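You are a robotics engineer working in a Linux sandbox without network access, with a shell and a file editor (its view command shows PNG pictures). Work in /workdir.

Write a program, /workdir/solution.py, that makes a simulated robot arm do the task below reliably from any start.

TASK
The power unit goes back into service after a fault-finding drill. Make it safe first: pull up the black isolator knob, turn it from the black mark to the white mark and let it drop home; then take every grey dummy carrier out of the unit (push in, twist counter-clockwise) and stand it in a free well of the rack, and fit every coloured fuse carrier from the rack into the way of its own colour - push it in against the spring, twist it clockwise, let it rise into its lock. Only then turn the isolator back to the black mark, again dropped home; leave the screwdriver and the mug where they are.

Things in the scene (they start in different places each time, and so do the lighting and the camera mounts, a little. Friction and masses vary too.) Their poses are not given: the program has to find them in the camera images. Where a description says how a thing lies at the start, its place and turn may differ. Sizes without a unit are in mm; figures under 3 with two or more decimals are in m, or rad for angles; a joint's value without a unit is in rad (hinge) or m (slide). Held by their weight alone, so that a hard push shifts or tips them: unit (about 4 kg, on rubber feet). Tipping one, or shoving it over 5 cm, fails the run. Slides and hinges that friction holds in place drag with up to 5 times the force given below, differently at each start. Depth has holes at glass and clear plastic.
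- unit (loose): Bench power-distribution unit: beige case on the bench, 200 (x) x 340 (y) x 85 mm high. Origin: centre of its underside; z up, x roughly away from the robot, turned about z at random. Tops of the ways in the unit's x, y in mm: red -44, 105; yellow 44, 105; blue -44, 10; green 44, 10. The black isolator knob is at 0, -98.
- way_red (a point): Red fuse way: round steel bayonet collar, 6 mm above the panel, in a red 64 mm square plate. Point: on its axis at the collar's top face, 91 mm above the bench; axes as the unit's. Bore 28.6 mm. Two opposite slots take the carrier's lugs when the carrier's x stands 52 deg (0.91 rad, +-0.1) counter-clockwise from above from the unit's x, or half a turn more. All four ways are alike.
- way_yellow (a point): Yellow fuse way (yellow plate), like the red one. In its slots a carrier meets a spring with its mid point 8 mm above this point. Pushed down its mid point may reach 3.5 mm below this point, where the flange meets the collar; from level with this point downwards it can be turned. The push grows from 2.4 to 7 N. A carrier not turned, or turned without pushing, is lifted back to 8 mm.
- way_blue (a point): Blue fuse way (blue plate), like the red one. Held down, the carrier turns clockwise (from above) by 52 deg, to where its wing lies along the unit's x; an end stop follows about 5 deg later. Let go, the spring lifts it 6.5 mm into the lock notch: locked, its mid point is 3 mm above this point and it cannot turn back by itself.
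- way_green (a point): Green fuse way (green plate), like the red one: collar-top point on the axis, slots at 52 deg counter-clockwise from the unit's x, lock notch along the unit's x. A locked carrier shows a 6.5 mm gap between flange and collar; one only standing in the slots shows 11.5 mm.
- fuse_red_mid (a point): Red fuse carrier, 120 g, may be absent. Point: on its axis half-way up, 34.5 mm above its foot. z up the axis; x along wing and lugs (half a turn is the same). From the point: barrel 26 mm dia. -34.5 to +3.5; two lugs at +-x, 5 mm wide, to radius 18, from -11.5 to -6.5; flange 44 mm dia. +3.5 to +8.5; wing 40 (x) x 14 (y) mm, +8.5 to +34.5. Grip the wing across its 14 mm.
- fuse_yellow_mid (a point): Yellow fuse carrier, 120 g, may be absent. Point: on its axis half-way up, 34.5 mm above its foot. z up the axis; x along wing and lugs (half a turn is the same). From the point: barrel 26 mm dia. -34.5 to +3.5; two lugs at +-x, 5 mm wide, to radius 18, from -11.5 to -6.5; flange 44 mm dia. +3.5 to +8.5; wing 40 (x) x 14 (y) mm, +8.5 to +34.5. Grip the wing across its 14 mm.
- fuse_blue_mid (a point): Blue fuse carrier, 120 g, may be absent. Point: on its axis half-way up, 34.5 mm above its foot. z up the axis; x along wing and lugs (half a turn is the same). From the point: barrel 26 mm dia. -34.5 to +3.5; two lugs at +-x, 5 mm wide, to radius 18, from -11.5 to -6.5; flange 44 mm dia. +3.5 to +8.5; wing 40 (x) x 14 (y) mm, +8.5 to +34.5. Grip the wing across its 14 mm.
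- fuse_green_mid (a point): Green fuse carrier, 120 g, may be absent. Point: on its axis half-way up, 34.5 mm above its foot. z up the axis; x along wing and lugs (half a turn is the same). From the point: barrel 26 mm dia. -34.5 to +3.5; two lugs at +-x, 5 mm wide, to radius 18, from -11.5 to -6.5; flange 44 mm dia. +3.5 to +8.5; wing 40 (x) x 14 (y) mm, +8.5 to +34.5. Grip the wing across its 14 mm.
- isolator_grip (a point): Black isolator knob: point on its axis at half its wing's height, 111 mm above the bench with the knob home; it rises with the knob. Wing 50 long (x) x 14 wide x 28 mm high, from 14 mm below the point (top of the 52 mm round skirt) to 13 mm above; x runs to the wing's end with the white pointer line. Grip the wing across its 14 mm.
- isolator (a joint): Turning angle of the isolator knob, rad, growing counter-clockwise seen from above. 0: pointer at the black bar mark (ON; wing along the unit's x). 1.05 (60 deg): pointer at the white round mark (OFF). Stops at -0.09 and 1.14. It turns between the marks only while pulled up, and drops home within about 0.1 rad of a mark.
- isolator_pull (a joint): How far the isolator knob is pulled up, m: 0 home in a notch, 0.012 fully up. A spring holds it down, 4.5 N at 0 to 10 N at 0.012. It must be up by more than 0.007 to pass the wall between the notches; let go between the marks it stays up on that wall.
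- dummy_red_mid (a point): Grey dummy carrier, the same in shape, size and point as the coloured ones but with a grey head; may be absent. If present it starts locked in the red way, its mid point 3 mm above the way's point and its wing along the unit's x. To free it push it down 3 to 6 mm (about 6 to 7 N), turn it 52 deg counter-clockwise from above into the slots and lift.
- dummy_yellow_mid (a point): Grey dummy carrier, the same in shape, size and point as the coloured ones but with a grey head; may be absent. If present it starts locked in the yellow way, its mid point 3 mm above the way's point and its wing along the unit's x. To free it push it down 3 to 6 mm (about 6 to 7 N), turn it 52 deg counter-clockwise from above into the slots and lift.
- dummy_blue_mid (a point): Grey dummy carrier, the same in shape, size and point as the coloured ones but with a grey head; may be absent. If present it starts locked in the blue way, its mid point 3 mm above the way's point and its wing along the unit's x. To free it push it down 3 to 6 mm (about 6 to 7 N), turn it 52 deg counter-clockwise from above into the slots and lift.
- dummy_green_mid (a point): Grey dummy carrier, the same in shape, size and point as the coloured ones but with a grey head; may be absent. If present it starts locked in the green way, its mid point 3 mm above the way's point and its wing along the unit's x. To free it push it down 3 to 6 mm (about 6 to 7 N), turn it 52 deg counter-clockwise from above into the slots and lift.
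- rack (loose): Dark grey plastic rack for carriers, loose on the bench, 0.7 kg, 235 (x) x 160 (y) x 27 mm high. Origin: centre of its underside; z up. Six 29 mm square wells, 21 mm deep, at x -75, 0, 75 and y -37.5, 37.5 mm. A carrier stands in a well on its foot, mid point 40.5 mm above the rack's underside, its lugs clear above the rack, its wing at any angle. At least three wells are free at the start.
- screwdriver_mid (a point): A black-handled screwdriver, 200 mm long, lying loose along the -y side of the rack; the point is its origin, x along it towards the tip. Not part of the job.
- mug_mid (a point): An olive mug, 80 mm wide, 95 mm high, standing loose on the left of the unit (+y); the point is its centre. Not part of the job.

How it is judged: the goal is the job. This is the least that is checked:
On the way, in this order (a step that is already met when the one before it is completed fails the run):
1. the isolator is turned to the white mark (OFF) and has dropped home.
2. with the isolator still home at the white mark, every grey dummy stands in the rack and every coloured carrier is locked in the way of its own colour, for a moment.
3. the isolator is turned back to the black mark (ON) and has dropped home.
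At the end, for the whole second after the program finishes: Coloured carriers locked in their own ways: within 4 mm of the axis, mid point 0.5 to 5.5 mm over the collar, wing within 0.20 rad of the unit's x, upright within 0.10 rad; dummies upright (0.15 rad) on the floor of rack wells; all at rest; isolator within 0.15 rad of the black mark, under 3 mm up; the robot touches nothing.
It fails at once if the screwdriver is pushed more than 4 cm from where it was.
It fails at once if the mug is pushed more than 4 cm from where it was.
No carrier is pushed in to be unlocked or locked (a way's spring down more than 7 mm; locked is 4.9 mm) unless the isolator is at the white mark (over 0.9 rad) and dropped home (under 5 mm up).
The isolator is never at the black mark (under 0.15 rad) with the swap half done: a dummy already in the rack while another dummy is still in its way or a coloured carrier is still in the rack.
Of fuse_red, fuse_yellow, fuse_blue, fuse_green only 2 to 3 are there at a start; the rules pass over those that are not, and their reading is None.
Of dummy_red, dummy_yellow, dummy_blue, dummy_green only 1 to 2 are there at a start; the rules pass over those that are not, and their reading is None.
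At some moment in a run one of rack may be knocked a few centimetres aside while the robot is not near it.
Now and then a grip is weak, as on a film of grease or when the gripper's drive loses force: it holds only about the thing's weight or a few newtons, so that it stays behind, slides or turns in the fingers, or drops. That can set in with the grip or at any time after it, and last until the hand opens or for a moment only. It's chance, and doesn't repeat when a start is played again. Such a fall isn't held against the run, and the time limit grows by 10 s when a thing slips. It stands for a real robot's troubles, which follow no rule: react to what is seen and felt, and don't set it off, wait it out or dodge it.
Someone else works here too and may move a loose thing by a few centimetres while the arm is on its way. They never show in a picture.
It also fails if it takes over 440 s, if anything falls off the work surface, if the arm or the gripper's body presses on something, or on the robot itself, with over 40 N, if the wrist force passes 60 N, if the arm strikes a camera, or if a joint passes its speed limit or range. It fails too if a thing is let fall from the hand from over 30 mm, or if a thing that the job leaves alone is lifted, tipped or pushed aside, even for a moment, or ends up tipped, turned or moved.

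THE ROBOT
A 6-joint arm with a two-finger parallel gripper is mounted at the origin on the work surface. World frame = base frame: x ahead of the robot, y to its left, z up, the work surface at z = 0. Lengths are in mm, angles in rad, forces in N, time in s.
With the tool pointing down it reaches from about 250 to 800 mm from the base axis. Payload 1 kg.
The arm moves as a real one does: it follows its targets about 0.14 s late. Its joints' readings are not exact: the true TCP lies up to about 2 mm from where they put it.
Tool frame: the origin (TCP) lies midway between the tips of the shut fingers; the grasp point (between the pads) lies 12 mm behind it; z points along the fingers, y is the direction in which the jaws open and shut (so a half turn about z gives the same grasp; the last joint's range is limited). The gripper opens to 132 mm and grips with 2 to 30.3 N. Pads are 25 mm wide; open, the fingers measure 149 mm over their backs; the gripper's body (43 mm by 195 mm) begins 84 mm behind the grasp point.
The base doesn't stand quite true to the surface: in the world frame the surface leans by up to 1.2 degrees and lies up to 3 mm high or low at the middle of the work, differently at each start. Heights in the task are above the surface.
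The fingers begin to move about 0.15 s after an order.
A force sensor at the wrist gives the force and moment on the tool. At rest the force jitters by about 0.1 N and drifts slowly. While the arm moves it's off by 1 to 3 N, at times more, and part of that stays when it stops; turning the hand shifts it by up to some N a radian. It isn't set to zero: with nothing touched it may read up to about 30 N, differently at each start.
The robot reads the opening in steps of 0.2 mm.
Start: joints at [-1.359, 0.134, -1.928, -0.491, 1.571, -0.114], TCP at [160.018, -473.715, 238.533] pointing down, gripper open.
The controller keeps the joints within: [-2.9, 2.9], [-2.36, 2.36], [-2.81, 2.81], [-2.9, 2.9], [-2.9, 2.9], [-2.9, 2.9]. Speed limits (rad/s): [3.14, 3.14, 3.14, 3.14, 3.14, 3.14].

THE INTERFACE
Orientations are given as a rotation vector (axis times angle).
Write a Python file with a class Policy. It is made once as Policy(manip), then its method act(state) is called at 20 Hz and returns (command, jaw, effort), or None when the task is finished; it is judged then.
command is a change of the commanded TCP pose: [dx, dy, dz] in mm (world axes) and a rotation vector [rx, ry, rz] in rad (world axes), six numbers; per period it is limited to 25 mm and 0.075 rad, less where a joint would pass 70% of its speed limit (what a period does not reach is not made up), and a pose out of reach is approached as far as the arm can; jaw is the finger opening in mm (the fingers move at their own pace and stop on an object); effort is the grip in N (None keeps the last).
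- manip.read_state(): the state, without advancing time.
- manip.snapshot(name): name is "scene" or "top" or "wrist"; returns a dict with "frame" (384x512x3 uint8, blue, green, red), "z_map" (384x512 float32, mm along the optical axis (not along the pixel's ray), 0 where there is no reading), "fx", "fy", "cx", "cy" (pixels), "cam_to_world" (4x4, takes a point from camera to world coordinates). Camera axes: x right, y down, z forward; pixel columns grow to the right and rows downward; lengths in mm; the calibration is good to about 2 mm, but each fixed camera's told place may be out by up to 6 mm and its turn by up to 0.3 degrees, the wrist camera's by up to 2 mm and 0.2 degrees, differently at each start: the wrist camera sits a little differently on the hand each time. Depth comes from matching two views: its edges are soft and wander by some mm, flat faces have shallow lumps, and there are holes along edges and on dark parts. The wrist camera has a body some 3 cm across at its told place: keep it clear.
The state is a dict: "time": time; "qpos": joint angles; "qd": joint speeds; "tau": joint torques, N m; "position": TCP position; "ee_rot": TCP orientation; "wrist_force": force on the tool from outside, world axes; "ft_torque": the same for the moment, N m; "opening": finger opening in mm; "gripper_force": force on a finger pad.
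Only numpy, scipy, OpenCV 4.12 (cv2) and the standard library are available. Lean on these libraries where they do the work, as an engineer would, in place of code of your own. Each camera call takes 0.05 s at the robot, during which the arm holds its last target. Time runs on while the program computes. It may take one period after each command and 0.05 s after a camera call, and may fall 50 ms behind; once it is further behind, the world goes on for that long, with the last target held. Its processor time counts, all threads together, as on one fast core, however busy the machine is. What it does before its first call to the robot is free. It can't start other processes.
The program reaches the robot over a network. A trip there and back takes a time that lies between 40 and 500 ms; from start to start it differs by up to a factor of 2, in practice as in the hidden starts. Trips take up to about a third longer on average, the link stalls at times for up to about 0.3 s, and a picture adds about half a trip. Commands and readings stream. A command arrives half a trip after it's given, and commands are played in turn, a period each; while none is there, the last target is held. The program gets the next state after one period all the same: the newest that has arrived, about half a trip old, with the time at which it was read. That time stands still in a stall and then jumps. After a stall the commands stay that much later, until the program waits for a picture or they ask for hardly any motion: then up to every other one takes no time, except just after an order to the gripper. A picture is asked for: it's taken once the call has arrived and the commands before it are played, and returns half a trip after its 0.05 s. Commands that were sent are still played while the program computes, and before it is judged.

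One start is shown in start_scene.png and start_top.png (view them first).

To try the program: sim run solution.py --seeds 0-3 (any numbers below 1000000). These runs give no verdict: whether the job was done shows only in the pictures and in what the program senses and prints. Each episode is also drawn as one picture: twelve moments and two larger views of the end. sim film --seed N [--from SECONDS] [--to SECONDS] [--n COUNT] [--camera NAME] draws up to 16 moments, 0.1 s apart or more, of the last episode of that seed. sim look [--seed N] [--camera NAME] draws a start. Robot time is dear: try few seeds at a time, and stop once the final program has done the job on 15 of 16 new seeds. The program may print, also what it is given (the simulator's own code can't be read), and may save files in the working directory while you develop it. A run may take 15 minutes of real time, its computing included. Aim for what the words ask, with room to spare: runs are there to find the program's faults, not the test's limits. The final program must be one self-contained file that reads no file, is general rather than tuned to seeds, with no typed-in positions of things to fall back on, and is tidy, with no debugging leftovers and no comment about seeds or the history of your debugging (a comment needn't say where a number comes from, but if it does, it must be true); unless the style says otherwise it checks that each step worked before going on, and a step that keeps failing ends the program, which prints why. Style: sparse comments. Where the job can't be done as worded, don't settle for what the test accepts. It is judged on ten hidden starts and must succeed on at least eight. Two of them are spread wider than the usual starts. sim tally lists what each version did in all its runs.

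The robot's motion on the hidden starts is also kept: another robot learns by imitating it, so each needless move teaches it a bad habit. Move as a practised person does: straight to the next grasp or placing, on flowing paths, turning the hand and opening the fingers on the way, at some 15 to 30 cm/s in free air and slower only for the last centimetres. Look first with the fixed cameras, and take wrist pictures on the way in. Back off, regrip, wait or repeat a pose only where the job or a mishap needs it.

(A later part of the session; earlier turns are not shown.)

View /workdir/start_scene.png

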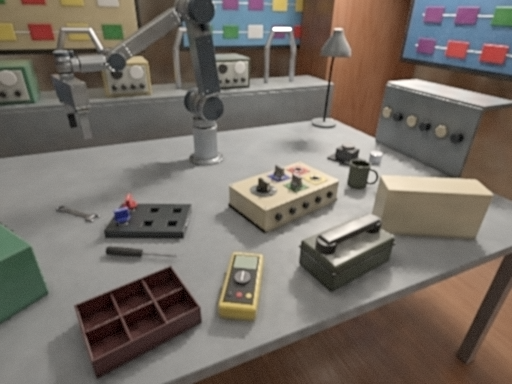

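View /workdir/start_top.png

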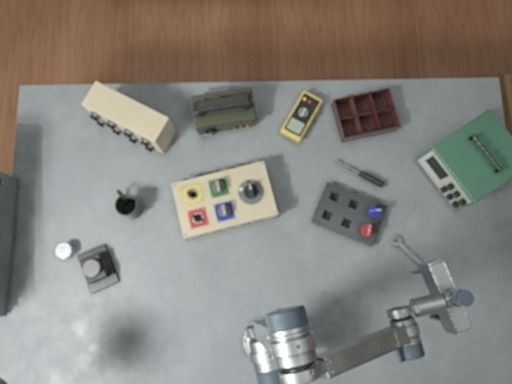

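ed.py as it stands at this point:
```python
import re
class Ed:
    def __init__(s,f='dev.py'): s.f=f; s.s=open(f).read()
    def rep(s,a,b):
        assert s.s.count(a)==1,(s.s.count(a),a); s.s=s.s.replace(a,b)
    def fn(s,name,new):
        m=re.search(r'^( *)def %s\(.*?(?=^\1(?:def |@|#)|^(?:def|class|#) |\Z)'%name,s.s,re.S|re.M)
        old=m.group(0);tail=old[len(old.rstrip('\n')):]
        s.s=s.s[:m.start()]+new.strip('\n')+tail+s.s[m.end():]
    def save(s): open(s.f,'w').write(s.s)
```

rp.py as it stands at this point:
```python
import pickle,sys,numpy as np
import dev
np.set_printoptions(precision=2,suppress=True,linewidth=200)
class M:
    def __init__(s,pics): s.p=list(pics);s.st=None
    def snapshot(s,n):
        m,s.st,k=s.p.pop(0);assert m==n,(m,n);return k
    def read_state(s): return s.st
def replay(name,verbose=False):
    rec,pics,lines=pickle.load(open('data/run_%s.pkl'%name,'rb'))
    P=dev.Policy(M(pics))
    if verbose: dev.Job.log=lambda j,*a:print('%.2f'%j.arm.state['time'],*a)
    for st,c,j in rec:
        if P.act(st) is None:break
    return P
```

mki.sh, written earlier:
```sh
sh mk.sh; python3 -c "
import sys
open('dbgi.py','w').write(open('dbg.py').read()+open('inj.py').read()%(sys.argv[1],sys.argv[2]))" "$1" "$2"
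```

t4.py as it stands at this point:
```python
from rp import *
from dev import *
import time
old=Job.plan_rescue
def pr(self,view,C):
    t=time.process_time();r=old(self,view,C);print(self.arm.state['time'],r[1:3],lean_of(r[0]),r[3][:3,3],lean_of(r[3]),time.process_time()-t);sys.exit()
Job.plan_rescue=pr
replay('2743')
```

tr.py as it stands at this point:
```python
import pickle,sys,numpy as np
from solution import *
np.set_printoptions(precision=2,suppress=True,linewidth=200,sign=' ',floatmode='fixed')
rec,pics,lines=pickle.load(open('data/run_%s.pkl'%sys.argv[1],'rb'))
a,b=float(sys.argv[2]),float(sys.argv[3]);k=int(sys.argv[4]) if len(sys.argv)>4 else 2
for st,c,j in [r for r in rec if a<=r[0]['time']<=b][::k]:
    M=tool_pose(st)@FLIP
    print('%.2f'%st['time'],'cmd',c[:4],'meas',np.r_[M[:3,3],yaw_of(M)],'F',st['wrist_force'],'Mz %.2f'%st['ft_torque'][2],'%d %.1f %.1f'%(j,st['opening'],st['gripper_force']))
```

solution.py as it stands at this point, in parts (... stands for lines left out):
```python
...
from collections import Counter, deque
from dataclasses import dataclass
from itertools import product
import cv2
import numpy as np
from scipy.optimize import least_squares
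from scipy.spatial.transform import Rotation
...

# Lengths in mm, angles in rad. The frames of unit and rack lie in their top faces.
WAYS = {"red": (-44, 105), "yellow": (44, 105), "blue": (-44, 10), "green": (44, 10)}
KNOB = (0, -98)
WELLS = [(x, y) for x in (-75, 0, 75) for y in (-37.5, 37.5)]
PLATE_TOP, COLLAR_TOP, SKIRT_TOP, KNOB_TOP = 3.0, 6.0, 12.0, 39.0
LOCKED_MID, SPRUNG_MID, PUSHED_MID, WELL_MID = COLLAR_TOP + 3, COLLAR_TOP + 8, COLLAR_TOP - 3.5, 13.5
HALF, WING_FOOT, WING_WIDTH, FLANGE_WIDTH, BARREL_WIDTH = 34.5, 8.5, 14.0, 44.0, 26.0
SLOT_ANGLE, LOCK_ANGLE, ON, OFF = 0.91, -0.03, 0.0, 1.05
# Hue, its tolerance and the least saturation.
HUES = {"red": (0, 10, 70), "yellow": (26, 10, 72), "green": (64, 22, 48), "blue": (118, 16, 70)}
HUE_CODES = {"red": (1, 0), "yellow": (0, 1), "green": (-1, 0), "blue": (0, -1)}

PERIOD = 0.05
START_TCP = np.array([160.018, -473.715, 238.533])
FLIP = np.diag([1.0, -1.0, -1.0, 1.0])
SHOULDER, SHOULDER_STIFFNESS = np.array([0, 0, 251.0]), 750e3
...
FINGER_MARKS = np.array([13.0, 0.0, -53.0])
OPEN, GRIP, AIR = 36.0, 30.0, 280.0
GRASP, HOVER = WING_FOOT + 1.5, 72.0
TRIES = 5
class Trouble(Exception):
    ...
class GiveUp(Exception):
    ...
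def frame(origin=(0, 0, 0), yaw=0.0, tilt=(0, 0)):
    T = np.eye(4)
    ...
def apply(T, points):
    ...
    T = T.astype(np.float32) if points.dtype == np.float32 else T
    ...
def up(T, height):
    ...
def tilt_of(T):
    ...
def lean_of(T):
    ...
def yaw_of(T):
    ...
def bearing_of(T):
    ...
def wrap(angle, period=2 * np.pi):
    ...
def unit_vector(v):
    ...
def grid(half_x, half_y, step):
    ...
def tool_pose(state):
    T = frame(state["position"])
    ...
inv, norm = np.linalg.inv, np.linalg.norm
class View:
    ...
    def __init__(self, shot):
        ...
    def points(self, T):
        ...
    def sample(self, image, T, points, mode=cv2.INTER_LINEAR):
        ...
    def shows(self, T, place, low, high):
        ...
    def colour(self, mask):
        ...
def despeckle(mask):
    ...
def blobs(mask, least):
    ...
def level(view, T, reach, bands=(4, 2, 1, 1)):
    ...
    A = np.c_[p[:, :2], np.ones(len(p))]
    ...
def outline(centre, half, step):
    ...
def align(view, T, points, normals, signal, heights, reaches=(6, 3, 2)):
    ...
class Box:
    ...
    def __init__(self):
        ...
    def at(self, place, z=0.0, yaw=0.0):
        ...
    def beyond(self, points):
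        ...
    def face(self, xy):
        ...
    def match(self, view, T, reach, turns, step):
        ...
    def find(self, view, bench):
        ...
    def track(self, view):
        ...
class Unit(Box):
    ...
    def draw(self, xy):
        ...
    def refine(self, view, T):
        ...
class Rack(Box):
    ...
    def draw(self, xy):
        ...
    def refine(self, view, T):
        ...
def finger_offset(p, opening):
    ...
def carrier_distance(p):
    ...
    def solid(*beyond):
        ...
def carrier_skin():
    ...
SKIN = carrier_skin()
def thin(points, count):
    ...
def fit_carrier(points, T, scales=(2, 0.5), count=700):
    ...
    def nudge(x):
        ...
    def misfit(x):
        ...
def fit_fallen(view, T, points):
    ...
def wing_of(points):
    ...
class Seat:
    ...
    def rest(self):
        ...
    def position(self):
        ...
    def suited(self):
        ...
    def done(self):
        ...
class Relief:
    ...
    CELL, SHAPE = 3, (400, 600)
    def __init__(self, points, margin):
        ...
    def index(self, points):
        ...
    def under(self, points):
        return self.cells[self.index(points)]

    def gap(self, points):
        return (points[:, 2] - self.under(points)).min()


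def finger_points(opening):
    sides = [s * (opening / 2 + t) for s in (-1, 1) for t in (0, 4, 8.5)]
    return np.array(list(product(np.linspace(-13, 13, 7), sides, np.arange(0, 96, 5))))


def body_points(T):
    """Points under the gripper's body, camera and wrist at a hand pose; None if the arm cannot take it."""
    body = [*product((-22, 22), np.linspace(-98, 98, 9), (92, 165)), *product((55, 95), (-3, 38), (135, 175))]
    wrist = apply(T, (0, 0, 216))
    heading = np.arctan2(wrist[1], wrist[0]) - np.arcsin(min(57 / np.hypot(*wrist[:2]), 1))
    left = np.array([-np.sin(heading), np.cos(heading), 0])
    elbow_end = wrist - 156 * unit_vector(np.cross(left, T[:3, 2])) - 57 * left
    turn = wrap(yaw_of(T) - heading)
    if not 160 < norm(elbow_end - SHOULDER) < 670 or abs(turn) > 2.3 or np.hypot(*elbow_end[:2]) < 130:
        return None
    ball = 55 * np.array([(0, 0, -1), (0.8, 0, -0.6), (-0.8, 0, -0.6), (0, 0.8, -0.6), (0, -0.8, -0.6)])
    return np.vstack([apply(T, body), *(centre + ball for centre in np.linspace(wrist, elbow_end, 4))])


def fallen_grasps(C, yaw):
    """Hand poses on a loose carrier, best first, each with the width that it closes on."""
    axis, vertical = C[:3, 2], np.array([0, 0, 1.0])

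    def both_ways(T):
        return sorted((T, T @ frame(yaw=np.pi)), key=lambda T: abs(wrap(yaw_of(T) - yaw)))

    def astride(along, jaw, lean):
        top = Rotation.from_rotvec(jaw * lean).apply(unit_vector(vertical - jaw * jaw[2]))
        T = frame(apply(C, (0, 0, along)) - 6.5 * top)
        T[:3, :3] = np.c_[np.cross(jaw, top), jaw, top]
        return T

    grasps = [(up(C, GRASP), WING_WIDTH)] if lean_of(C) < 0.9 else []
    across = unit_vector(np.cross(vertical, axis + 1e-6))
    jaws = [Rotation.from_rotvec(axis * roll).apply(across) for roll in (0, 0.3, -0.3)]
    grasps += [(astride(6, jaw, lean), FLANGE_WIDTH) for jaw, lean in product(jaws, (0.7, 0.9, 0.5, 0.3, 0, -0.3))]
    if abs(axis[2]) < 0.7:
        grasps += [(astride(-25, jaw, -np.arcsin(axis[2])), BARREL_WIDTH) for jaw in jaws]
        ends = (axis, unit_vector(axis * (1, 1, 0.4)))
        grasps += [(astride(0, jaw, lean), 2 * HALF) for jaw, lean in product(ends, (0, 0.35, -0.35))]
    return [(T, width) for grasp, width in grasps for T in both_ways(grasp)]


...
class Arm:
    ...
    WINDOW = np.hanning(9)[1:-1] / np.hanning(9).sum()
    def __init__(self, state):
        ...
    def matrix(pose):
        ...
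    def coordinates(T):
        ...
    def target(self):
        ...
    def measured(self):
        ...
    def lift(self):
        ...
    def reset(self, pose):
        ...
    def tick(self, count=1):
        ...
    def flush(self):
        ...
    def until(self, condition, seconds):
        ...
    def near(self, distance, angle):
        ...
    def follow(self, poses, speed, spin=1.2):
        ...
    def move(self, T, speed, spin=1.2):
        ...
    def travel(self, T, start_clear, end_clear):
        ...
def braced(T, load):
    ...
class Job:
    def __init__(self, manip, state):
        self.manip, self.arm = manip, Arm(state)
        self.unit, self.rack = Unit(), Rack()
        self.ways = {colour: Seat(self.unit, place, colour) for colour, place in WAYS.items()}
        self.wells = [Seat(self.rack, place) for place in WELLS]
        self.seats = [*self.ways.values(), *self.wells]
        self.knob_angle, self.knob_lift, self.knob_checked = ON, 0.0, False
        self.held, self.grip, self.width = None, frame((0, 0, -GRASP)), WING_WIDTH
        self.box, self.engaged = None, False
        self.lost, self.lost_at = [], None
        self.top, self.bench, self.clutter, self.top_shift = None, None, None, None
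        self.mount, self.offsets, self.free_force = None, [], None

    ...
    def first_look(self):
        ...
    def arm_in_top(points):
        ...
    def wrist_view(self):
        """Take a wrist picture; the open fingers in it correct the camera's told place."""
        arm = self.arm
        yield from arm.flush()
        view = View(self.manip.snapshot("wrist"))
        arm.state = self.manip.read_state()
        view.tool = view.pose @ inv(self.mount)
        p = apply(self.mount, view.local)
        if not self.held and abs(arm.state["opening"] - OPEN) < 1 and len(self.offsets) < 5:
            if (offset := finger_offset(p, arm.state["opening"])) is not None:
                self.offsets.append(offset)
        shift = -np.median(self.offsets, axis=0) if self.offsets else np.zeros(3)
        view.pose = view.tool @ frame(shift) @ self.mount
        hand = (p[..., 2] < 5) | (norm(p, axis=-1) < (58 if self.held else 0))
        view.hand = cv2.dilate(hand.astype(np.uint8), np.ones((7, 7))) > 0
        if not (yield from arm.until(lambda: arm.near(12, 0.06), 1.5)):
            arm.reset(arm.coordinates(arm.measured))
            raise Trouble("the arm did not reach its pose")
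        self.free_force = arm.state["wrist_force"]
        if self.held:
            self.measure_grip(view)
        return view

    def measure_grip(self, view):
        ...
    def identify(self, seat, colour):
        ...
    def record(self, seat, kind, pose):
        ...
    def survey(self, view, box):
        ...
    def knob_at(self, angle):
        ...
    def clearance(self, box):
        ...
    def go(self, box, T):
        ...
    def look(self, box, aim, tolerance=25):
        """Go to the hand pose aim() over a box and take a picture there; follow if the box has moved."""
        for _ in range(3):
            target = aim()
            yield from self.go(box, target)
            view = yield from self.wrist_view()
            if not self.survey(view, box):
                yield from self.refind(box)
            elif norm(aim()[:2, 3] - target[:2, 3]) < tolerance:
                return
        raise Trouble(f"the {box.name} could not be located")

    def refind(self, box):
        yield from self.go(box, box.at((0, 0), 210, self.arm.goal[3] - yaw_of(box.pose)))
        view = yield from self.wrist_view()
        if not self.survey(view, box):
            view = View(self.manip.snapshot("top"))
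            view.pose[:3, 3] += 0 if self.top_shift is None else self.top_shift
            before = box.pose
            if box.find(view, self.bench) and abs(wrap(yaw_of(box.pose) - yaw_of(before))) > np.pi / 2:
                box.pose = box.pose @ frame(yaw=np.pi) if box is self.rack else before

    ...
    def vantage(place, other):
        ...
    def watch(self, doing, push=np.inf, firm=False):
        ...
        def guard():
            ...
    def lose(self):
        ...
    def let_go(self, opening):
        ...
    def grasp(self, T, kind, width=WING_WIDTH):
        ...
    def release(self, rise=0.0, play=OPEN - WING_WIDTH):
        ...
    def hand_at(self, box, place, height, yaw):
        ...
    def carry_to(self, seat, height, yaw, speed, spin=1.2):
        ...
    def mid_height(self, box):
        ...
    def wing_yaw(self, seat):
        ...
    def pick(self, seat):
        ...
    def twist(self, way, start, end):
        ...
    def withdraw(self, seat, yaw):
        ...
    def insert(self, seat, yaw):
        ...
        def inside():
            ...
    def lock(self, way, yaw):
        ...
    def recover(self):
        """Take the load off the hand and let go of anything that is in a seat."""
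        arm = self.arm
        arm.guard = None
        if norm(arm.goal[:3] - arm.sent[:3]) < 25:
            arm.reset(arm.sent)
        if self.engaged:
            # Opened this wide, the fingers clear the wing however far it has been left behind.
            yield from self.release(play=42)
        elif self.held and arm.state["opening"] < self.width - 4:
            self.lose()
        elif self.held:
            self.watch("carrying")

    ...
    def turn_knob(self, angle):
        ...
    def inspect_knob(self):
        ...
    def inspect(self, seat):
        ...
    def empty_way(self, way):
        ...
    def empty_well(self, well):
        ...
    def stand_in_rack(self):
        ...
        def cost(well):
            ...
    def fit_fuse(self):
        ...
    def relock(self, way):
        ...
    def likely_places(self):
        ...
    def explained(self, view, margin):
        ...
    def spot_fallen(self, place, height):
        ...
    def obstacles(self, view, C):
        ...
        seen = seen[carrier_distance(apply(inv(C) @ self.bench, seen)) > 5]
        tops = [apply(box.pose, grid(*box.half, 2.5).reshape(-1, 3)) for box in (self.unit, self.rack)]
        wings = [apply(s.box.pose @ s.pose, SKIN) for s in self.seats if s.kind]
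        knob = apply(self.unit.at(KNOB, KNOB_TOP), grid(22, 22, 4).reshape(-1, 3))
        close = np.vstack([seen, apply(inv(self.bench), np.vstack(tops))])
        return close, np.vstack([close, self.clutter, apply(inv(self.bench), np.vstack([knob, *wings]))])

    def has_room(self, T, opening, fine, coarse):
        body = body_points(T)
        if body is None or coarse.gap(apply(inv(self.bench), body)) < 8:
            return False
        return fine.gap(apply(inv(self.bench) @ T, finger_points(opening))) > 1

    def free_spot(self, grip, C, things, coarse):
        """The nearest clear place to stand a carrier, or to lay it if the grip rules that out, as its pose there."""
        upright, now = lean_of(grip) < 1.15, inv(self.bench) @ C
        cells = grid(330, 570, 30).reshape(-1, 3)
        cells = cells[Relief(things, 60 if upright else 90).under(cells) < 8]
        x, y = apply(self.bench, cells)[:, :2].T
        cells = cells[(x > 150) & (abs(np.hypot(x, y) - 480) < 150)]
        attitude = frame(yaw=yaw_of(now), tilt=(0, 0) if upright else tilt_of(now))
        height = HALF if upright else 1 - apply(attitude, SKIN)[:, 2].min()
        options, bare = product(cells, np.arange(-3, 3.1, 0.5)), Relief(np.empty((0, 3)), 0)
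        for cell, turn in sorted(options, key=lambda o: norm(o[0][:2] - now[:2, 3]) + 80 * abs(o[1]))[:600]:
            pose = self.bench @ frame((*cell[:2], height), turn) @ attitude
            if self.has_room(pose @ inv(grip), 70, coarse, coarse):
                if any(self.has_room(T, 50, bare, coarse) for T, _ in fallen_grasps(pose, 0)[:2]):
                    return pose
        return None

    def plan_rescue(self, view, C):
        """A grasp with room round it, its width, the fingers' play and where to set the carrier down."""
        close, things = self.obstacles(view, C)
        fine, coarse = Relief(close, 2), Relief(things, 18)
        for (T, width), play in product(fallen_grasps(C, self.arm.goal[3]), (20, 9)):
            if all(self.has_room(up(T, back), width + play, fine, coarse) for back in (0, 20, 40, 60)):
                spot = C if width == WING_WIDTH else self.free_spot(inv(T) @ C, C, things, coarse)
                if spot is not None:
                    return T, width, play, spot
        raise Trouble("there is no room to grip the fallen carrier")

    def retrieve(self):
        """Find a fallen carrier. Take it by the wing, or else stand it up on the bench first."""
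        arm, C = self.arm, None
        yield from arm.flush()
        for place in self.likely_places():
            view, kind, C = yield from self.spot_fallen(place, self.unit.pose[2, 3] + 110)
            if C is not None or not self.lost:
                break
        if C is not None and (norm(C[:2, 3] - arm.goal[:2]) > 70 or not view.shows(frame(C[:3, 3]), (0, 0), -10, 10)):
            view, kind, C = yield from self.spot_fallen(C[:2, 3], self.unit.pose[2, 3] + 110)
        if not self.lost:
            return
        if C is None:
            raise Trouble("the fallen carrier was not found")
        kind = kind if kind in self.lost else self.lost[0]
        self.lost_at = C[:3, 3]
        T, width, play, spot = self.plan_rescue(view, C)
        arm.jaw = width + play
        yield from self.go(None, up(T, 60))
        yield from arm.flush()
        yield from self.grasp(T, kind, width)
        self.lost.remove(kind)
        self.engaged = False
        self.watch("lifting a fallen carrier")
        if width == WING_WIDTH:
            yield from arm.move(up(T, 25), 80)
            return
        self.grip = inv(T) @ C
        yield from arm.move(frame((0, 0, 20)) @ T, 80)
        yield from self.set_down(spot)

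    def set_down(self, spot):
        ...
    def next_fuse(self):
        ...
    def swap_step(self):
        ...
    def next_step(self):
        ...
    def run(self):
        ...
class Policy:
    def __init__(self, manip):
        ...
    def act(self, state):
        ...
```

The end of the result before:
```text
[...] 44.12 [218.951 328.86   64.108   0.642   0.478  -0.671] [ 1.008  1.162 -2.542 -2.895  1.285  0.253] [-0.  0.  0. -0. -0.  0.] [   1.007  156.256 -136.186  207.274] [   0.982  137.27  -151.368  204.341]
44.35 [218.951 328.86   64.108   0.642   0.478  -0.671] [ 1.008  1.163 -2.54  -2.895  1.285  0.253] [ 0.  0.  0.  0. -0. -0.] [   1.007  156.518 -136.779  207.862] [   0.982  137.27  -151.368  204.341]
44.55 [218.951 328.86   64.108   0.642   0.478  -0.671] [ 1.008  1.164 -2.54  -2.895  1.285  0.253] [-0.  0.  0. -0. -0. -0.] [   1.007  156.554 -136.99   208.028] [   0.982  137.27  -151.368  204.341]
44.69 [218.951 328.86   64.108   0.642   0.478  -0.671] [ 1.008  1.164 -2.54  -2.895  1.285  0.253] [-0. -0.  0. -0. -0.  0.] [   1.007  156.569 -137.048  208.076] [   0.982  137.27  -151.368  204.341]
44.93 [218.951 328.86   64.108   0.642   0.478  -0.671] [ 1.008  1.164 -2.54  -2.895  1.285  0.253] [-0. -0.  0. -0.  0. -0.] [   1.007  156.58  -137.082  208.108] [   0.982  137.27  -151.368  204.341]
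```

```bash
cd /workdir; python3 - <<'E'
from ed import Ed
e=Ed()
e.rep("HALF, WING_FOOT, WING_WIDTH, FLANGE_WIDTH, BARREL_WIDTH = 34.5, 8.5, 14.0, 44.0, 26.0","HALF, WING_FOOT, WING_WIDTH, FLANGE_WIDTH = 34.5, 8.5, 14.0, 44.0")
e.fn('body_points','''
def body_points(T):
    """Points under the gripper's body, camera and wrist at a hand pose; None if the arm cannot take it."""
    wrist = apply(T, (0, 0, 216))
    heading = np.arctan2(wrist[1], wrist[0]) - np.arcsin(min(57 / np.hypot(*wrist[:2]), 1))
    ahead, left = np.array([np.cos(heading), np.sin(heading), 0]), np.array([-np.sin(heading), np.cos(heading), 0])
    link = unit_vector(np.cross(left, T[:3, 2]))
    forearm_end = wrist - 156 * link - 57 * left
    folded = link[2] > 0.45 or forearm_end @ ahead < 135 + 200 * max(link[2], 0)
    if folded or norm(forearm_end - SHOULDER) > 670 or abs(wrap(yaw_of(T) - heading)) > 2.3:
        return None
    return np.vstack([apply(T, BODY), *(centre + BALL for centre in np.linspace(wrist, forearm_end, 4))])
''')
e.rep('''def finger_points(opening):''','''BODY = np.array([*product((-22, 0, 22), np.linspace(-98, 98, 11), (92, 130, 165)), *product((55, 75, 95), (-3, 18, 38), (135, 175))])
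BALL = 55 * np.array([(0, 0, -1), *((0.8 * np.cos(a), 0.8 * np.sin(a), -0.6) for a in np.arange(8) * np.pi / 4)])


def finger_points(opening):''')
e.fn('fallen_grasps','''
def upending_grasps(C):
    """Grasps by the wing, or by the flange leaning towards the head, each with the width that it closes on."""
    if lean_of(C) < 0.9:
        yield up(C, GRASP), WING_WIDTH
    heading = np.arctan2(C[1, 2], C[0, 2])
    for lean in (0.7, 0.9, 0.5, 0.3):
        yield up(frame(apply(C, (0, 0, 6)), heading) @ frame(tilt=(0, lean)), -6.5), FLANGE_WIDTH


def pinch_grasps(C):
    """Any grasps from above whose two contacts face each other, the surest first."""
    skin, found = apply(C, SKIN), []
    for yaw, tilt in product(np.arange(18) * np.pi / 18, ((0, 0), (0, 0.3), (0, -0.3), (0.25, 0), (-0.25, 0))):
        T = up(frame(C[:3, 3], yaw) @ frame(tilt=tilt), -5)
        local = apply(inv(T), skin)
        for slide in range(-24, 25, 6):
            p = local[(abs(local[:, 0] - slide) < 11) & (local[:, 2] > 0)]
            if len(p) < 30:
                continue
            low, high = p[:, 1].min(), p[:, 1].max()
            a, b = p[p[:, 1] < low + 1.5].mean(0), p[p[:, 1] > high - 1.5].mean(0)
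            skew = norm((b - a)[::2]) / (high - low)
            if skew < 0.4 and min(a[2], b[2]) > 3:
                risk = skew + abs(a[0] + b[0]) / 120 + abs((a[0] + b[0]) / 2 - slide) / 40 + norm(tilt) / 3
                found.append((risk, T @ frame((slide, (low + high) / 2, 0)), high - low + 1))
    return [grasp[1:] for grasp in sorted(found, key=lambda grasp: grasp[0])]


def both_ways(T, yaw=0.0):
    return sorted((T, T @ frame(yaw=np.pi)), key=lambda T: abs(wrap(yaw_of(T) - yaw)))
''')
e.fn('has_room','''
    def has_room(self, T, opening, fine, coarse):
        if fine.gap(apply(inv(self.bench) @ T, finger_points(opening))) < 1:
            return False
        body = body_points(T)
        return body is not None and coarse.gap(apply(inv(self.bench), body)) > 4
''')
e.fn('free_spot','''
    def free_spot(self, grip, C):
        """The nearest clear place to stand a carrier, or to lay it if the grip rules that out, as its pose there."""
        upright, now = lean_of(grip) < 1.15, inv(self.bench) @ C
        cells = grid(330, 570, 30).reshape(-1, 3)
        cells = cells[Relief(self.things, 60 if upright else 80).under(cells) < 8]
        x, y = apply(self.bench, cells)[:, :2].T
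        cells = cells[(x > 150) & (abs(np.hypot(x, y) - 480) < 150)]
        attitude = frame(yaw=yaw_of(now), tilt=(0, 0) if upright else tilt_of(now))
        height = HALF if upright else 1 - apply(attitude, SKIN)[:, 2].min()
        options = product(cells, np.arange(-3, 3.1, 0.5))
        bare, wide = Relief(np.empty((0, 3)), 0), Relief(self.things, 25)
        for cell, turn in sorted(options, key=lambda o: norm(o[0][:2] - now[:2, 3]) + 80 * abs(o[1]))[:600]:
            pose = self.bench @ frame((*cell[:2], height), turn) @ attitude
            if self.has_room(pose @ inv(grip), 70, wide, wide):
                if any(self.has_room(T, 50, bare, wide) for T in both_ways(next(upending_grasps(pose))[0])):
                    return pose
        return None
''')
e.fn('plan_rescue','''
    def plan_rescue(self, view, C):
        """A grasp with room round it, the width that it closes on and the fingers' opening."""
        close, self.things = self.obstacles(view, C)
        fine, coarse = Relief(close, 1), Relief(self.things, 12)
        for grasps, play in product((upending_grasps, pinch_grasps), (20, 8)):
            for grasp, width in grasps(C):
                for T in both_ways(grasp, self.arm.goal[3]):
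                    if all(self.has_room(up(T, back), width + play, fine, coarse) for back in (0, 20, 40, 60)):
                        if width == WING_WIDTH or self.free_spot(inv(T) @ C, C) is not None:
                            return T, width, width + play
        raise Trouble("there is no room to grip the fallen carrier")
''')
s=e.s;a=s.index("        T, width, play, spot = self.plan_rescue");b=s.index("        view = yield from self.wrist_view()\n        under =")
e.s=s[:a]+'''        T, width, arm.jaw = self.plan_rescue(view, C)
        self.log("NOTE retrieve", kind, C[:3, 3], np.degrees(lean_of(C)), width, arm.jaw, np.degrees(lean_of(T)))  #DBG
        yield from self.go(None, up(T, 60))
        yield from arm.flush()
        yield from self.grasp(T, kind, width)
        self.lost.remove(kind)
        self.engaged = False
        if width != WING_WIDTH:
            self.grip = inv(T) @ C
        self.watch("lifting a fallen carrier")
        yield from arm.move(up(T, 25) if width == WING_WIDTH else frame((0, 0, 20)) @ T, 80)

    def set_down(self):
        arm = self.arm
        if (spot := self.free_spot(self.grip, arm.target @ self.grip)) is None:
            raise GiveUp("there is no free place to set a carrier down")
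        self.log("NOTE spot", spot[:3, 3], np.degrees(lean_of(spot)))  #DBG
        # Marked as taken, so that a second try goes elsewhere.
        self.things = np.vstack([self.things, apply(inv(self.bench), spot[:3, 3])])
        yield from self.go(None, frame((0, 0, 35)) @ spot @ inv(self.grip))
'''+s[b:]
e.rep('''        if self.held:
            return (self.fit_fuse,)''','''        if self.held and self.width != WING_WIDTH:
            return (self.set_down,)
        if self.held:
            return (self.fit_fuse,)''')
e.rep("self.lost, self.lost_at = [], None","self.lost, self.lost_at, self.things = [], None, None")
e.rep('"""Find a fallen carrier. Take it by the wing, or else stand it up on the bench first."""','"""Find a fallen carrier and pick it up, by the wing if that can be reached."""')
e.save()
E
cat > t4.py <<'E'
import pickle,time,sys
from rp import M
from dev import *
np.set_printoptions(precision=2,suppress=True)
for name in ('5106','3292'):
    rec,pics,lines=pickle.load(open('data/run_%s.pkl'%name,'rb'))
    j=Job(M(pics),rec[0][0]);j.first_look()
    def drive(g):
        try:
            while True: next(g)
        except StopIteration as e: return e.value
    W=[p for p in pics[2:] if p[0]=='wrist']
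    for p in (W[0],W[2],W[3],W[-3],W[-1]):
        j.manip.p=[p];j.arm.reset(j.arm.coordinates(tool_pose(p[1])@FLIP));v=drive(j.wrist_view());j.survey(v,j.unit);j.survey(v,j.rack)
    j.lost=['red'];j.go=lambda *a:iter(())
    j.manip.p=[p];v,k,C=drive(j.spot_fallen(p[1]['position'][:2],0));print(k,C[:3,3])
    t=time.process_time()
    try:
        T,w,o=j.plan_rescue(v,C);print(w,o,lean_of(T),apply(inv(C),T[:3,3]),C[:3,:3].T@T[:3,1],time.process_time()-t)
        pts=apply(inv(v.pose)@T,finger_points(o));uv=pts[:,:2]/pts[:,2:]*v.focal+v.centre;im=cv2.resize(v.bgr,None,fx=2,fy=2)
        for q,z in zip(uv,finger_points(o)[:,2]):
            if z==0: cv2.circle(im,tuple((q*2).astype(int)),1,(0,255,0),-1)
        cv2.imwrite('b%s.png'%name,im[:500,300:900])
    except Trouble as e: print(e,time.process_time()-t)
cv2.imwrite('a.png',np.hstack([cv2.imread('b5106.png'),cv2.imread('b3292.png')]))
E
OMP_NUM_THREADS=1 python3 t4.py
```

View /workdir/a.png

```text
yellow [609.63 -31.75  17.7 ]
71.61083039022799 91.61083039022799 0.0 [-4.61 -0.34 -2.22] [-0.14 -0.45  0.88] 0.15008514100000014
red [470.93 -41.03  21.63]
74.75051090522965 94.75051090522965 0.0 [-4.72  1.07 -1.25] [-0.31 -0.14  0.94] 0.13851923600000005
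```

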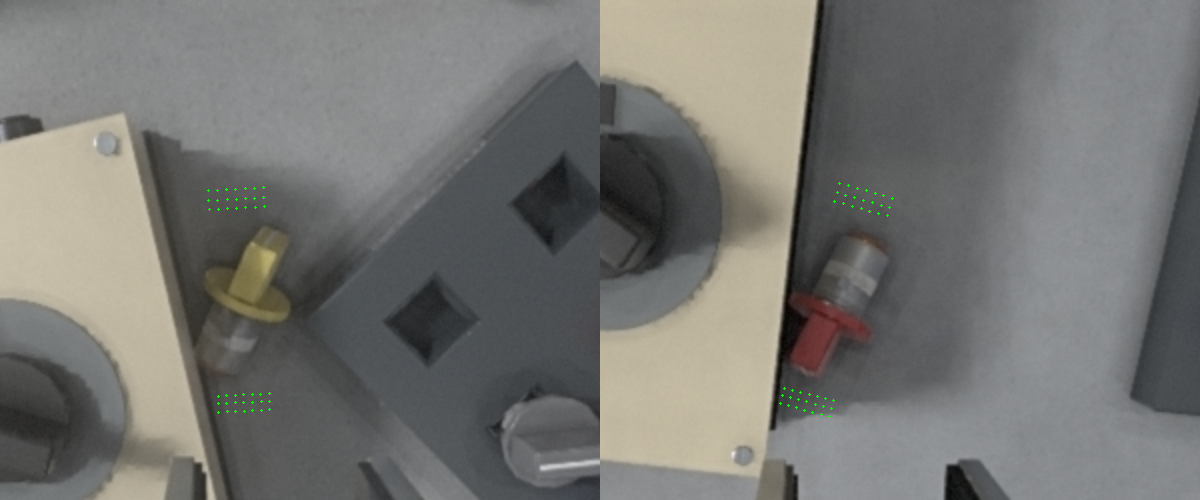

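```bash
cd /workdir; python3 - <<'E'
from ed import Ed
e=Ed()
e.rep('''        fine, coarse = Relief(close, 1), Relief(self.things, 12)
        for grasps, play in product((upending_grasps, pinch_grasps), (20, 8)):
''','''        coarse = Relief(self.things, 12)
        for grasps, (play, margin) in product((upending_grasps, pinch_grasps), ((18, 6), (9, 3))):
            fine = Relief(close, margin)
''')
e.save()
E
OMP_NUM_THREADS=1 python3 t4.py; sh mki.sh '{1:1.2,3:1.2}' False; sim run dbgi.py --seeds 9,10,11
```

```text
yellow [609.63 -31.75  17.7 ]
59.934153026086165 77.93415302608616 0.0 [-8.66  7.24  8.37] [-0.14 -0.45  0.88] 0.19068132599999998
red [470.93 -41.03  21.63]
74.75051090522965 92.75051090522965 0.0 [-5.72 -4.73 -2.44] [-0.31 -0.14  0.94] 0.14845237300000003
seed 9: ran (145.26 s, 4.13 s of it while the program computed)
  peaks (forces smoothed over 0.04 s; joint_speed as a share of its limit): {'wrist_N': 13.53, 'joint_speed': 0.48}; upsets: ['rack knocked at 46.0 s']
  printed:
    19.4 s: the carrier is not in the hand
    60.7 s: the grip was lost while carrying
    Done: the carriers are swapped and the isolator is on.
    /workdir/data/run_5106
    24.35 NOTE retrieve grey [ 476.05 -105.6    19.9 ] 75.53167936959392 44.0 62.0 17.18873385392464
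    28.53 NOTE spot [410.14 -93.49  35.31] 1.1693485174894607
    43.60 NOTE retrieve grey [410.21 -94.2   35.2 ] 1.271800680265724 14.0 32.0 1.271800680265724
    64.21 NOTE retrieve yellow [502.75 -47.25  19.13] 74.53332400956995 42.94233467940302 60.94233467940302 0.0
    68.22 NOTE spot [409.92 -93.62  22.52] 74.53332400956994
    77.14 NOTE retrieve yellow [408.28 -94.04  20.85] 74.32312039797601 44.0 62.0 40.10704565915763
    82.97 NOTE spot [410.16 -93.51  35.04] 1.185193931678169
    96.42 NOTE retrieve yellow [408.75 -93.57  35.34] 0.8494552979871332 14.0 32.0 0.8494552979871332
seed 10: ran (123.06 s, 3.7 s of it while the program computed)
  peaks (forces smoothed over 0.04 s; joint_speed as a share of its limit): {'wrist_N': 22.48, 'joint_speed': 0.43}; upsets: ['rack knocked at 55.2 s']
  printed:
    18.4 s: the grip was lost while carrying
    39.9 s: the grip was lost while carrying
    Done: the carriers are swapped and the isolator is on.
    /workdir/data/run_3292
    21.52 NOTE retrieve grey [532.16  -2.3  120.52] 0.8462251512486799 14.0 32.0 0.8462251512486799
    42.85 NOTE retrieve red [442.29 -74.44  21.58] 74.53361264655759 76.82905489411536 94.82905489411536 0.0
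    46.92 NOTE spot [ 508.14 -151.46   21.68] 75.55352052422052
    57.01 NOTE retrieve red [ 506.98 -151.3    20.08] 76.05911690211505 44.0 62.0 40.10704565915761
    63.63 NOTE spot [ 508.4  -121.56   34.91] 1.1673471516804363
    76.01 NOTE retrieve red [ 507.51 -121.18   34.71] 1.0694526958035169 14.0 32.0 1.0694526958035169
seed 11: ran (88.9 s, 7.79 s of it while the program computed)
  peaks (forces smoothed over 0.04 s; joint_speed as a share of its limit): {'wrist_N': 16.46, 'joint_speed': 0.45}; upsets: ['rack knocked at 30.2 s']
  printed:
    13.3 s: the grip gave way while turning a carrier
    16.9 s: the grip gave way while turning a carrier
    24.9 s: the grip was lost while carrying
    46.2 s: the fallen carrier was not found
    55.9 s: the fallen carrier was not found
    66.3 s: the fallen carrier was not found
    76.5 s: the fallen carrier was not found
    86.8 s: the fallen carrier was not found
    Stopped: the step retrieve keeps failing: the fallen carrier was not found.
    /workdir/data/run_7663
    28.32 NOTE retrieve grey [563.3   71.88  32.29] 1.3300227523290182 43.12495641942775 61.12495641942775 0.0
    31.95 NOTE spot [605.41  25.9   33.06] 0.8065684027741614
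seed 9 drawn, picture: /workdir/pics/film_26_9.png
seed 10 drawn, picture: /workdir/pics/film_26_10.png
seed 11 drawn, picture: /workdir/pics/film_26_11.png
3 run
```

```bash
cd /workdir; sed -n 8,50p data/run_7663.txt; python3 tr.py 7663 12.6 17.6 ; python3 -c "
import pickle,cv2,numpy as np
rec,pics,l=pickle.load(open('data/run_7663.pkl','rb'))
P=[k['frame'] for n,st,k in pics if st['time']>26][:9]
cv2.imwrite('a.png',np.vstack([np.hstack(P[i:i+3]) for i in (0,3,6)]))"
```

View /workdir/a.png

```text
9.13 STEP empty_way ['red'] None []
10.94 offset [-0.5   0.55  0.53]
10.94 track unit [461.04 216.11  81.6 ] -0.2816 [-15.13  -3.69]
10.94 seat red grey True [-0.61  0.31  0.01] -0.03 [ 0.66 -0.46] 0.93
10.94 knob [ 1.37  2.5  -0.25] 1.049342935017453
12.98 grasp 13.908 29.853788316249847 [0.06 0.31 0.53]
13.26 trouble the grip gave way while turning a carrier
13.78 STEP empty_way ['red'] None []
14.97 offset [-0.5   0.44  0.48]
14.97 track unit [461.89 216.04  82.69] -0.2781 [-16.36  -6.38]
14.97 seat red grey True [ 0.13 -0.67  0.03] -0.011 [-0.08  0.47] 0.92
16.61 grasp 13.908 17.666024565696716 [-0.2   0.44  0.58]
16.88 trouble the grip gave way while turning a carrier
17.43 STEP empty_way ['red'] None []
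18.54 offset [-0.49  0.51  0.46]
18.54 track unit [461.86 215.99  82.61] -0.2783 [-15.95  -5.68]
18.54 seat red grey True [ 0.46 -0.96 -0.05] -0.007 [0.15 0.19] 0.93
20.25 grasp 13.908 29.8598250746727 [-0.11  0.6   0.58]
22.84 STEP stand_in_rack [] grey []
24.94 trouble the grip was lost while carrying
24.94 STEP retrieve [] None ['grey']
28.32 offset [-0.52  0.57  0.66]
28.32 track unit [459.68 215.65  80.9 ] -0.2811 [-13.5   -1.89]
28.32 knob [ 5.14  5.63 -0.28] 1.0993487208918022
28.32 track rack [ 534.79 -160.15   27.94] 1.3278 [-14.7   -2.36]
28.32 seat (0, 37.5) green True [-3.29  0.64 -0.06] -0.01 [0.12 0.15] 0.87
28.32 seat (75, 37.5) red True [-3.21  1.3   0.03] 0.018 [-0.34  0.12] 0.86
28.32 fallen grey [563.3   71.88  32.29] 0.5863296687012377 1560.0895311532513
28.32 NOTE retrieve grey [563.3   71.88  32.29] 1.3300227523290182 43.12495641942775 61.12495641942775 0.0
31.71 grasp 42.821999999999996 30.001405589282513 [0.03 0.12 0.41]
31.95 STEP set_down [] grey []
31.95 NOTE spot [605.41  25.9   33.06] 0.8065684027741614
34.58 grip [ 0.19 -0.72  4.64] -1.902 [-0.51 -0.68] 0.93 7809
36.64 STEP retrieve [] None ['grey']
39.22 track unit [459.41 214.39  81.82] -0.2699 [-10.65  10.85]
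39.22 track rack [ 529.73 -150.81   27.73] 1.3347 [-13.85  -2.41]
39.22 seat (0, -37.5) yellow True [-1.12 -0.05 -0.18] 0.85 [-0.86 -0.37] 0.88
39.22 seat (0, 37.5) green True [-1.61  1.23 -0.17] -0.055 [-0.03 -0.6 ] 0.87
40.90 track unit [458.97 216.41  80.29] -0.2781 [-12.25  -2.61]
40.90 knob [ 1.51  0.04 -0.35] 1.0355666200315534
40.90 track rack [ 529.4  -149.84   26.9 ] 1.33 [-13.36  -2.09]
40.90 seat (0, 37.5) green True [-1.87  0.84 -0.11] -0.063 [0.82 0.24] 0.87
40.90 seat (75, 37.5) red True [-1.21  0.59  0.03] 0.025 [-0.01 -0.02] 0.86
12.62 cmd [447.38 329.94  98.84  -0.31] meas [448.54 330.83 109.40  -0.31] F [-6.00  4.94 -5.56] Mz 0.06 0 36.1 0.0
12.71 cmd [447.38 329.94  98.84  -0.31] meas [447.82 330.40 104.51  -0.31] F [-5.54  5.23 -6.53] Mz 0.06 0 36.1 0.0
12.82 cmd [447.38 329.94  98.84  -0.31] meas [447.51 330.21 100.89  -0.31] F [-5.34  5.47 -5.45] Mz 0.06 0 36.1 0.0
12.92 cmd [447.38 329.94  98.84  -0.31] meas [447.45 330.18  99.52  -0.31] F [-5.92  5.57 -5.83] Mz 0.05 0 26.2 0.0
12.98 cmd [447.38 329.94  98.79  -0.31] meas [447.53 330.22  99.37  -0.31] F [-5.76  4.63 -5.45] Mz 0.06 0 13.9 29.9
13.11 cmd [447.44 329.88  98.10  -0.31] meas [447.53 330.23  99.36  -0.31] F [-6.39  5.49 -4.68] Mz 0.06 0 13.9 29.9
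13.21 cmd [447.59 329.71  96.19  -0.31] meas [447.56 330.26  99.38  -0.31] F [-5.71  6.34 -5.61] Mz 0.07 0 13.9 10.7
13.30 cmd [447.59 329.71  96.19  -0.31] meas [447.56 330.26  99.37  -0.31] F [-5.78  6.38 -5.26] Mz 0.05 56 13.9 9.2
13.42 cmd [447.59 329.71  96.19  -0.31] meas [447.58 330.26  99.19  -0.31] F [-5.43  6.22 -4.99] Mz 0.07 56 13.9 9.2
13.52 cmd [447.59 329.71  96.19  -0.31] meas [447.58 330.26  98.98  -0.31] F [-5.61  5.98 -4.68] Mz 0.06 56 13.9 9.2
13.62 cmd [447.59 329.73  97.54  -0.31] meas [447.59 330.26  98.31  -0.31] F [-5.94  6.06 -5.12] Mz 0.06 56 13.9 9.2
13.71 cmd [447.56 329.84 104.34  -0.31] meas [447.51 330.23  97.05  -0.31] F [-5.83  6.11 -3.42] Mz 0.06 56 13.9 10.3
13.78 cmd [447.52 330.02 116.59  -0.31] meas [447.60 330.25  96.70  -0.31] F [-5.82  5.57 -2.65] Mz 0.06 36 16.7 1.6
13.92 cmd [447.50 330.20 130.17  -0.31] meas [447.50 330.20  96.49  -0.31] F [-5.60  5.66 -6.02] Mz 0.06 36 44.1 0.0
14.02 cmd [447.52 330.34 143.73  -0.31] meas [446.92 329.85  95.73  -0.31] F [-5.52  5.64 -5.59] Mz 0.06 36 54.5 0.0
14.12 cmd [447.56 330.45 157.03  -0.31] meas [446.06 329.33  95.17  -0.31] F [-5.75  5.62 -6.34] Mz 0.06 36 55.8 0.0
14.19 cmd [447.60 330.53 166.95  -0.31] meas [444.51 328.40  96.50  -0.31] F [-5.58  5.00 -6.57] Mz 0.07 36 56.0 0.0
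14.31 cmd [447.61 330.56 170.58  -0.31] meas [444.54 328.42 109.03  -0.31] F [-5.10  5.78 -6.58] Mz 0.06 36 55.6 0.0
14.43 cmd [447.62 330.55 170.51  -0.31] meas [445.87 329.22 125.97  -0.31] F [-6.13  6.09 -6.02] Mz 0.06 36 39.5 0.0
15.11 cmd [447.67 330.38 165.81  -0.31] meas [447.37 330.11 169.80  -0.31] F [-5.56  5.58 -5.66] Mz 0.06 36 36.1 0.0
15.28 cmd [447.81 329.93 153.15  -0.30] meas [447.61 330.26 170.42  -0.31] F [-5.74  5.57 -5.67] Mz 0.06 36 36.1 0.0
15.38 cmd [447.96 329.43 138.32  -0.29] meas [447.67 330.30 170.60  -0.31] F [-5.83  5.69 -5.82] Mz 0.07 36 36.1 0.0
15.47 cmd [448.05 329.16 127.28  -0.29] meas [447.70 330.32 170.69  -0.31] F [-5.78  5.54 -5.63] Mz 0.06 36 36.1 0.0
15.57 cmd [448.11 329.01 118.53  -0.29] meas [447.70 330.32 170.68  -0.31] F [-5.76  5.47 -5.70] Mz 0.06 36 36.1 0.0
15.69 cmd [448.16 328.89 111.12  -0.29] meas [450.46 331.97 170.79  -0.31] F [-5.24  5.40 -4.33] Mz 0.05 36 36.1 0.0
15.78 cmd [448.19 328.80 105.87  -0.29] meas [450.45 331.83 160.42  -0.30] F [-5.55  4.28 -4.26] Mz 0.05 36 36.1 0.0
15.88 cmd [448.21 328.74 102.18  -0.29] meas [449.41 331.05 146.38  -0.30] F [-6.19  4.25 -5.58] Mz 0.06 36 36.1 0.0
15.95 cmd [448.23 328.71 100.18  -0.29] meas [449.08 330.76 136.74  -0.29] F [-4.30  5.68 -5.79] Mz 0.07 0 36.1 0.0
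16.09 cmd [448.23 328.70  99.79  -0.29] meas [448.99 330.60 122.65  -0.29] F [-5.52  6.47 -5.96] Mz 0.06 0 36.1 0.0
16.19 cmd [448.23 328.70  99.79  -0.29] meas [448.35 330.17 113.95  -0.29] F [-5.87  6.06 -5.22] Mz 0.06 0 36.1 0.0
16.28 cmd [448.23 328.70  99.79  -0.29] meas [447.95 329.91 108.05  -0.29] F [-5.10  5.00 -5.82] Mz 0.06 0 36.1 0.0
16.31 cmd [448.23 328.70  99.79  -0.29] meas [447.89 329.87 106.82  -0.29] F [-5.23  5.29 -5.28] Mz 0.06 0 36.1 0.0
16.47 cmd [448.23 328.70  99.79  -0.29] meas [447.88 329.58 101.70  -0.29] F [-6.39  5.87 -5.62] Mz 0.06 0 36.1 0.0
16.56 cmd [448.23 328.70  99.79  -0.29] meas [448.05 329.21 100.53  -0.29] F [-5.67  5.27 -5.79] Mz 0.06 0 24.5 0.0
16.66 cmd [448.23 328.72  99.53  -0.29] meas [448.28 329.11 100.37  -0.29] F [-6.78  5.98 -4.62] Mz 0.06 0 13.9 29.9
16.77 cmd [448.25 328.84  98.22  -0.29] meas [448.30 329.12 100.36  -0.29] F [-6.75  5.79 -4.41] Mz 0.06 0 13.9 29.9
16.88 cmd [448.27 328.93  97.12  -0.29] meas [448.45 329.22 100.35  -0.29] F [-5.58  6.68 -5.12] Mz 0.06 56 13.9 7.9
16.99 cmd [448.27 328.93  97.12  -0.29] meas [448.55 329.14 100.29  -0.29] F [-5.49  7.66 -5.31] Mz 0.07 56 13.9 7.2
17.09 cmd [448.27 328.93  97.12  -0.29] meas [448.65 329.11 100.20  -0.29] F [-5.17  7.75 -4.95] Mz 0.06 56 13.9 7.2
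17.19 cmd [448.27 328.94  97.37  -0.29] meas [448.73 329.07  99.52  -0.29] F [-5.05  7.18 -5.04] Mz 0.07 56 13.9 7.2
17.28 cmd [448.25 329.00 101.02  -0.29] meas [448.62 329.04  98.15  -0.29] F [-4.96  8.54 -4.93] Mz 0.07 56 13.9 7.2
17.38 cmd [448.18 329.16 110.97  -0.29] meas [448.31 328.64  97.08  -0.29] F [-6.39  5.08 -3.49] Mz 0.06 56 19.2 1.2
17.47 cmd [448.10 329.39 124.31  -0.29] meas [448.24 328.46  96.91  -0.29] F [-5.60  4.72 -5.21] Mz 0.05 36 38.2 0.1
17.59 cmd [448.02 329.68 137.88  -0.29] meas [448.02 328.33  96.59  -0.29] F [-5.54  5.55 -5.95] Mz 0.06 36 54.5 0.0
```

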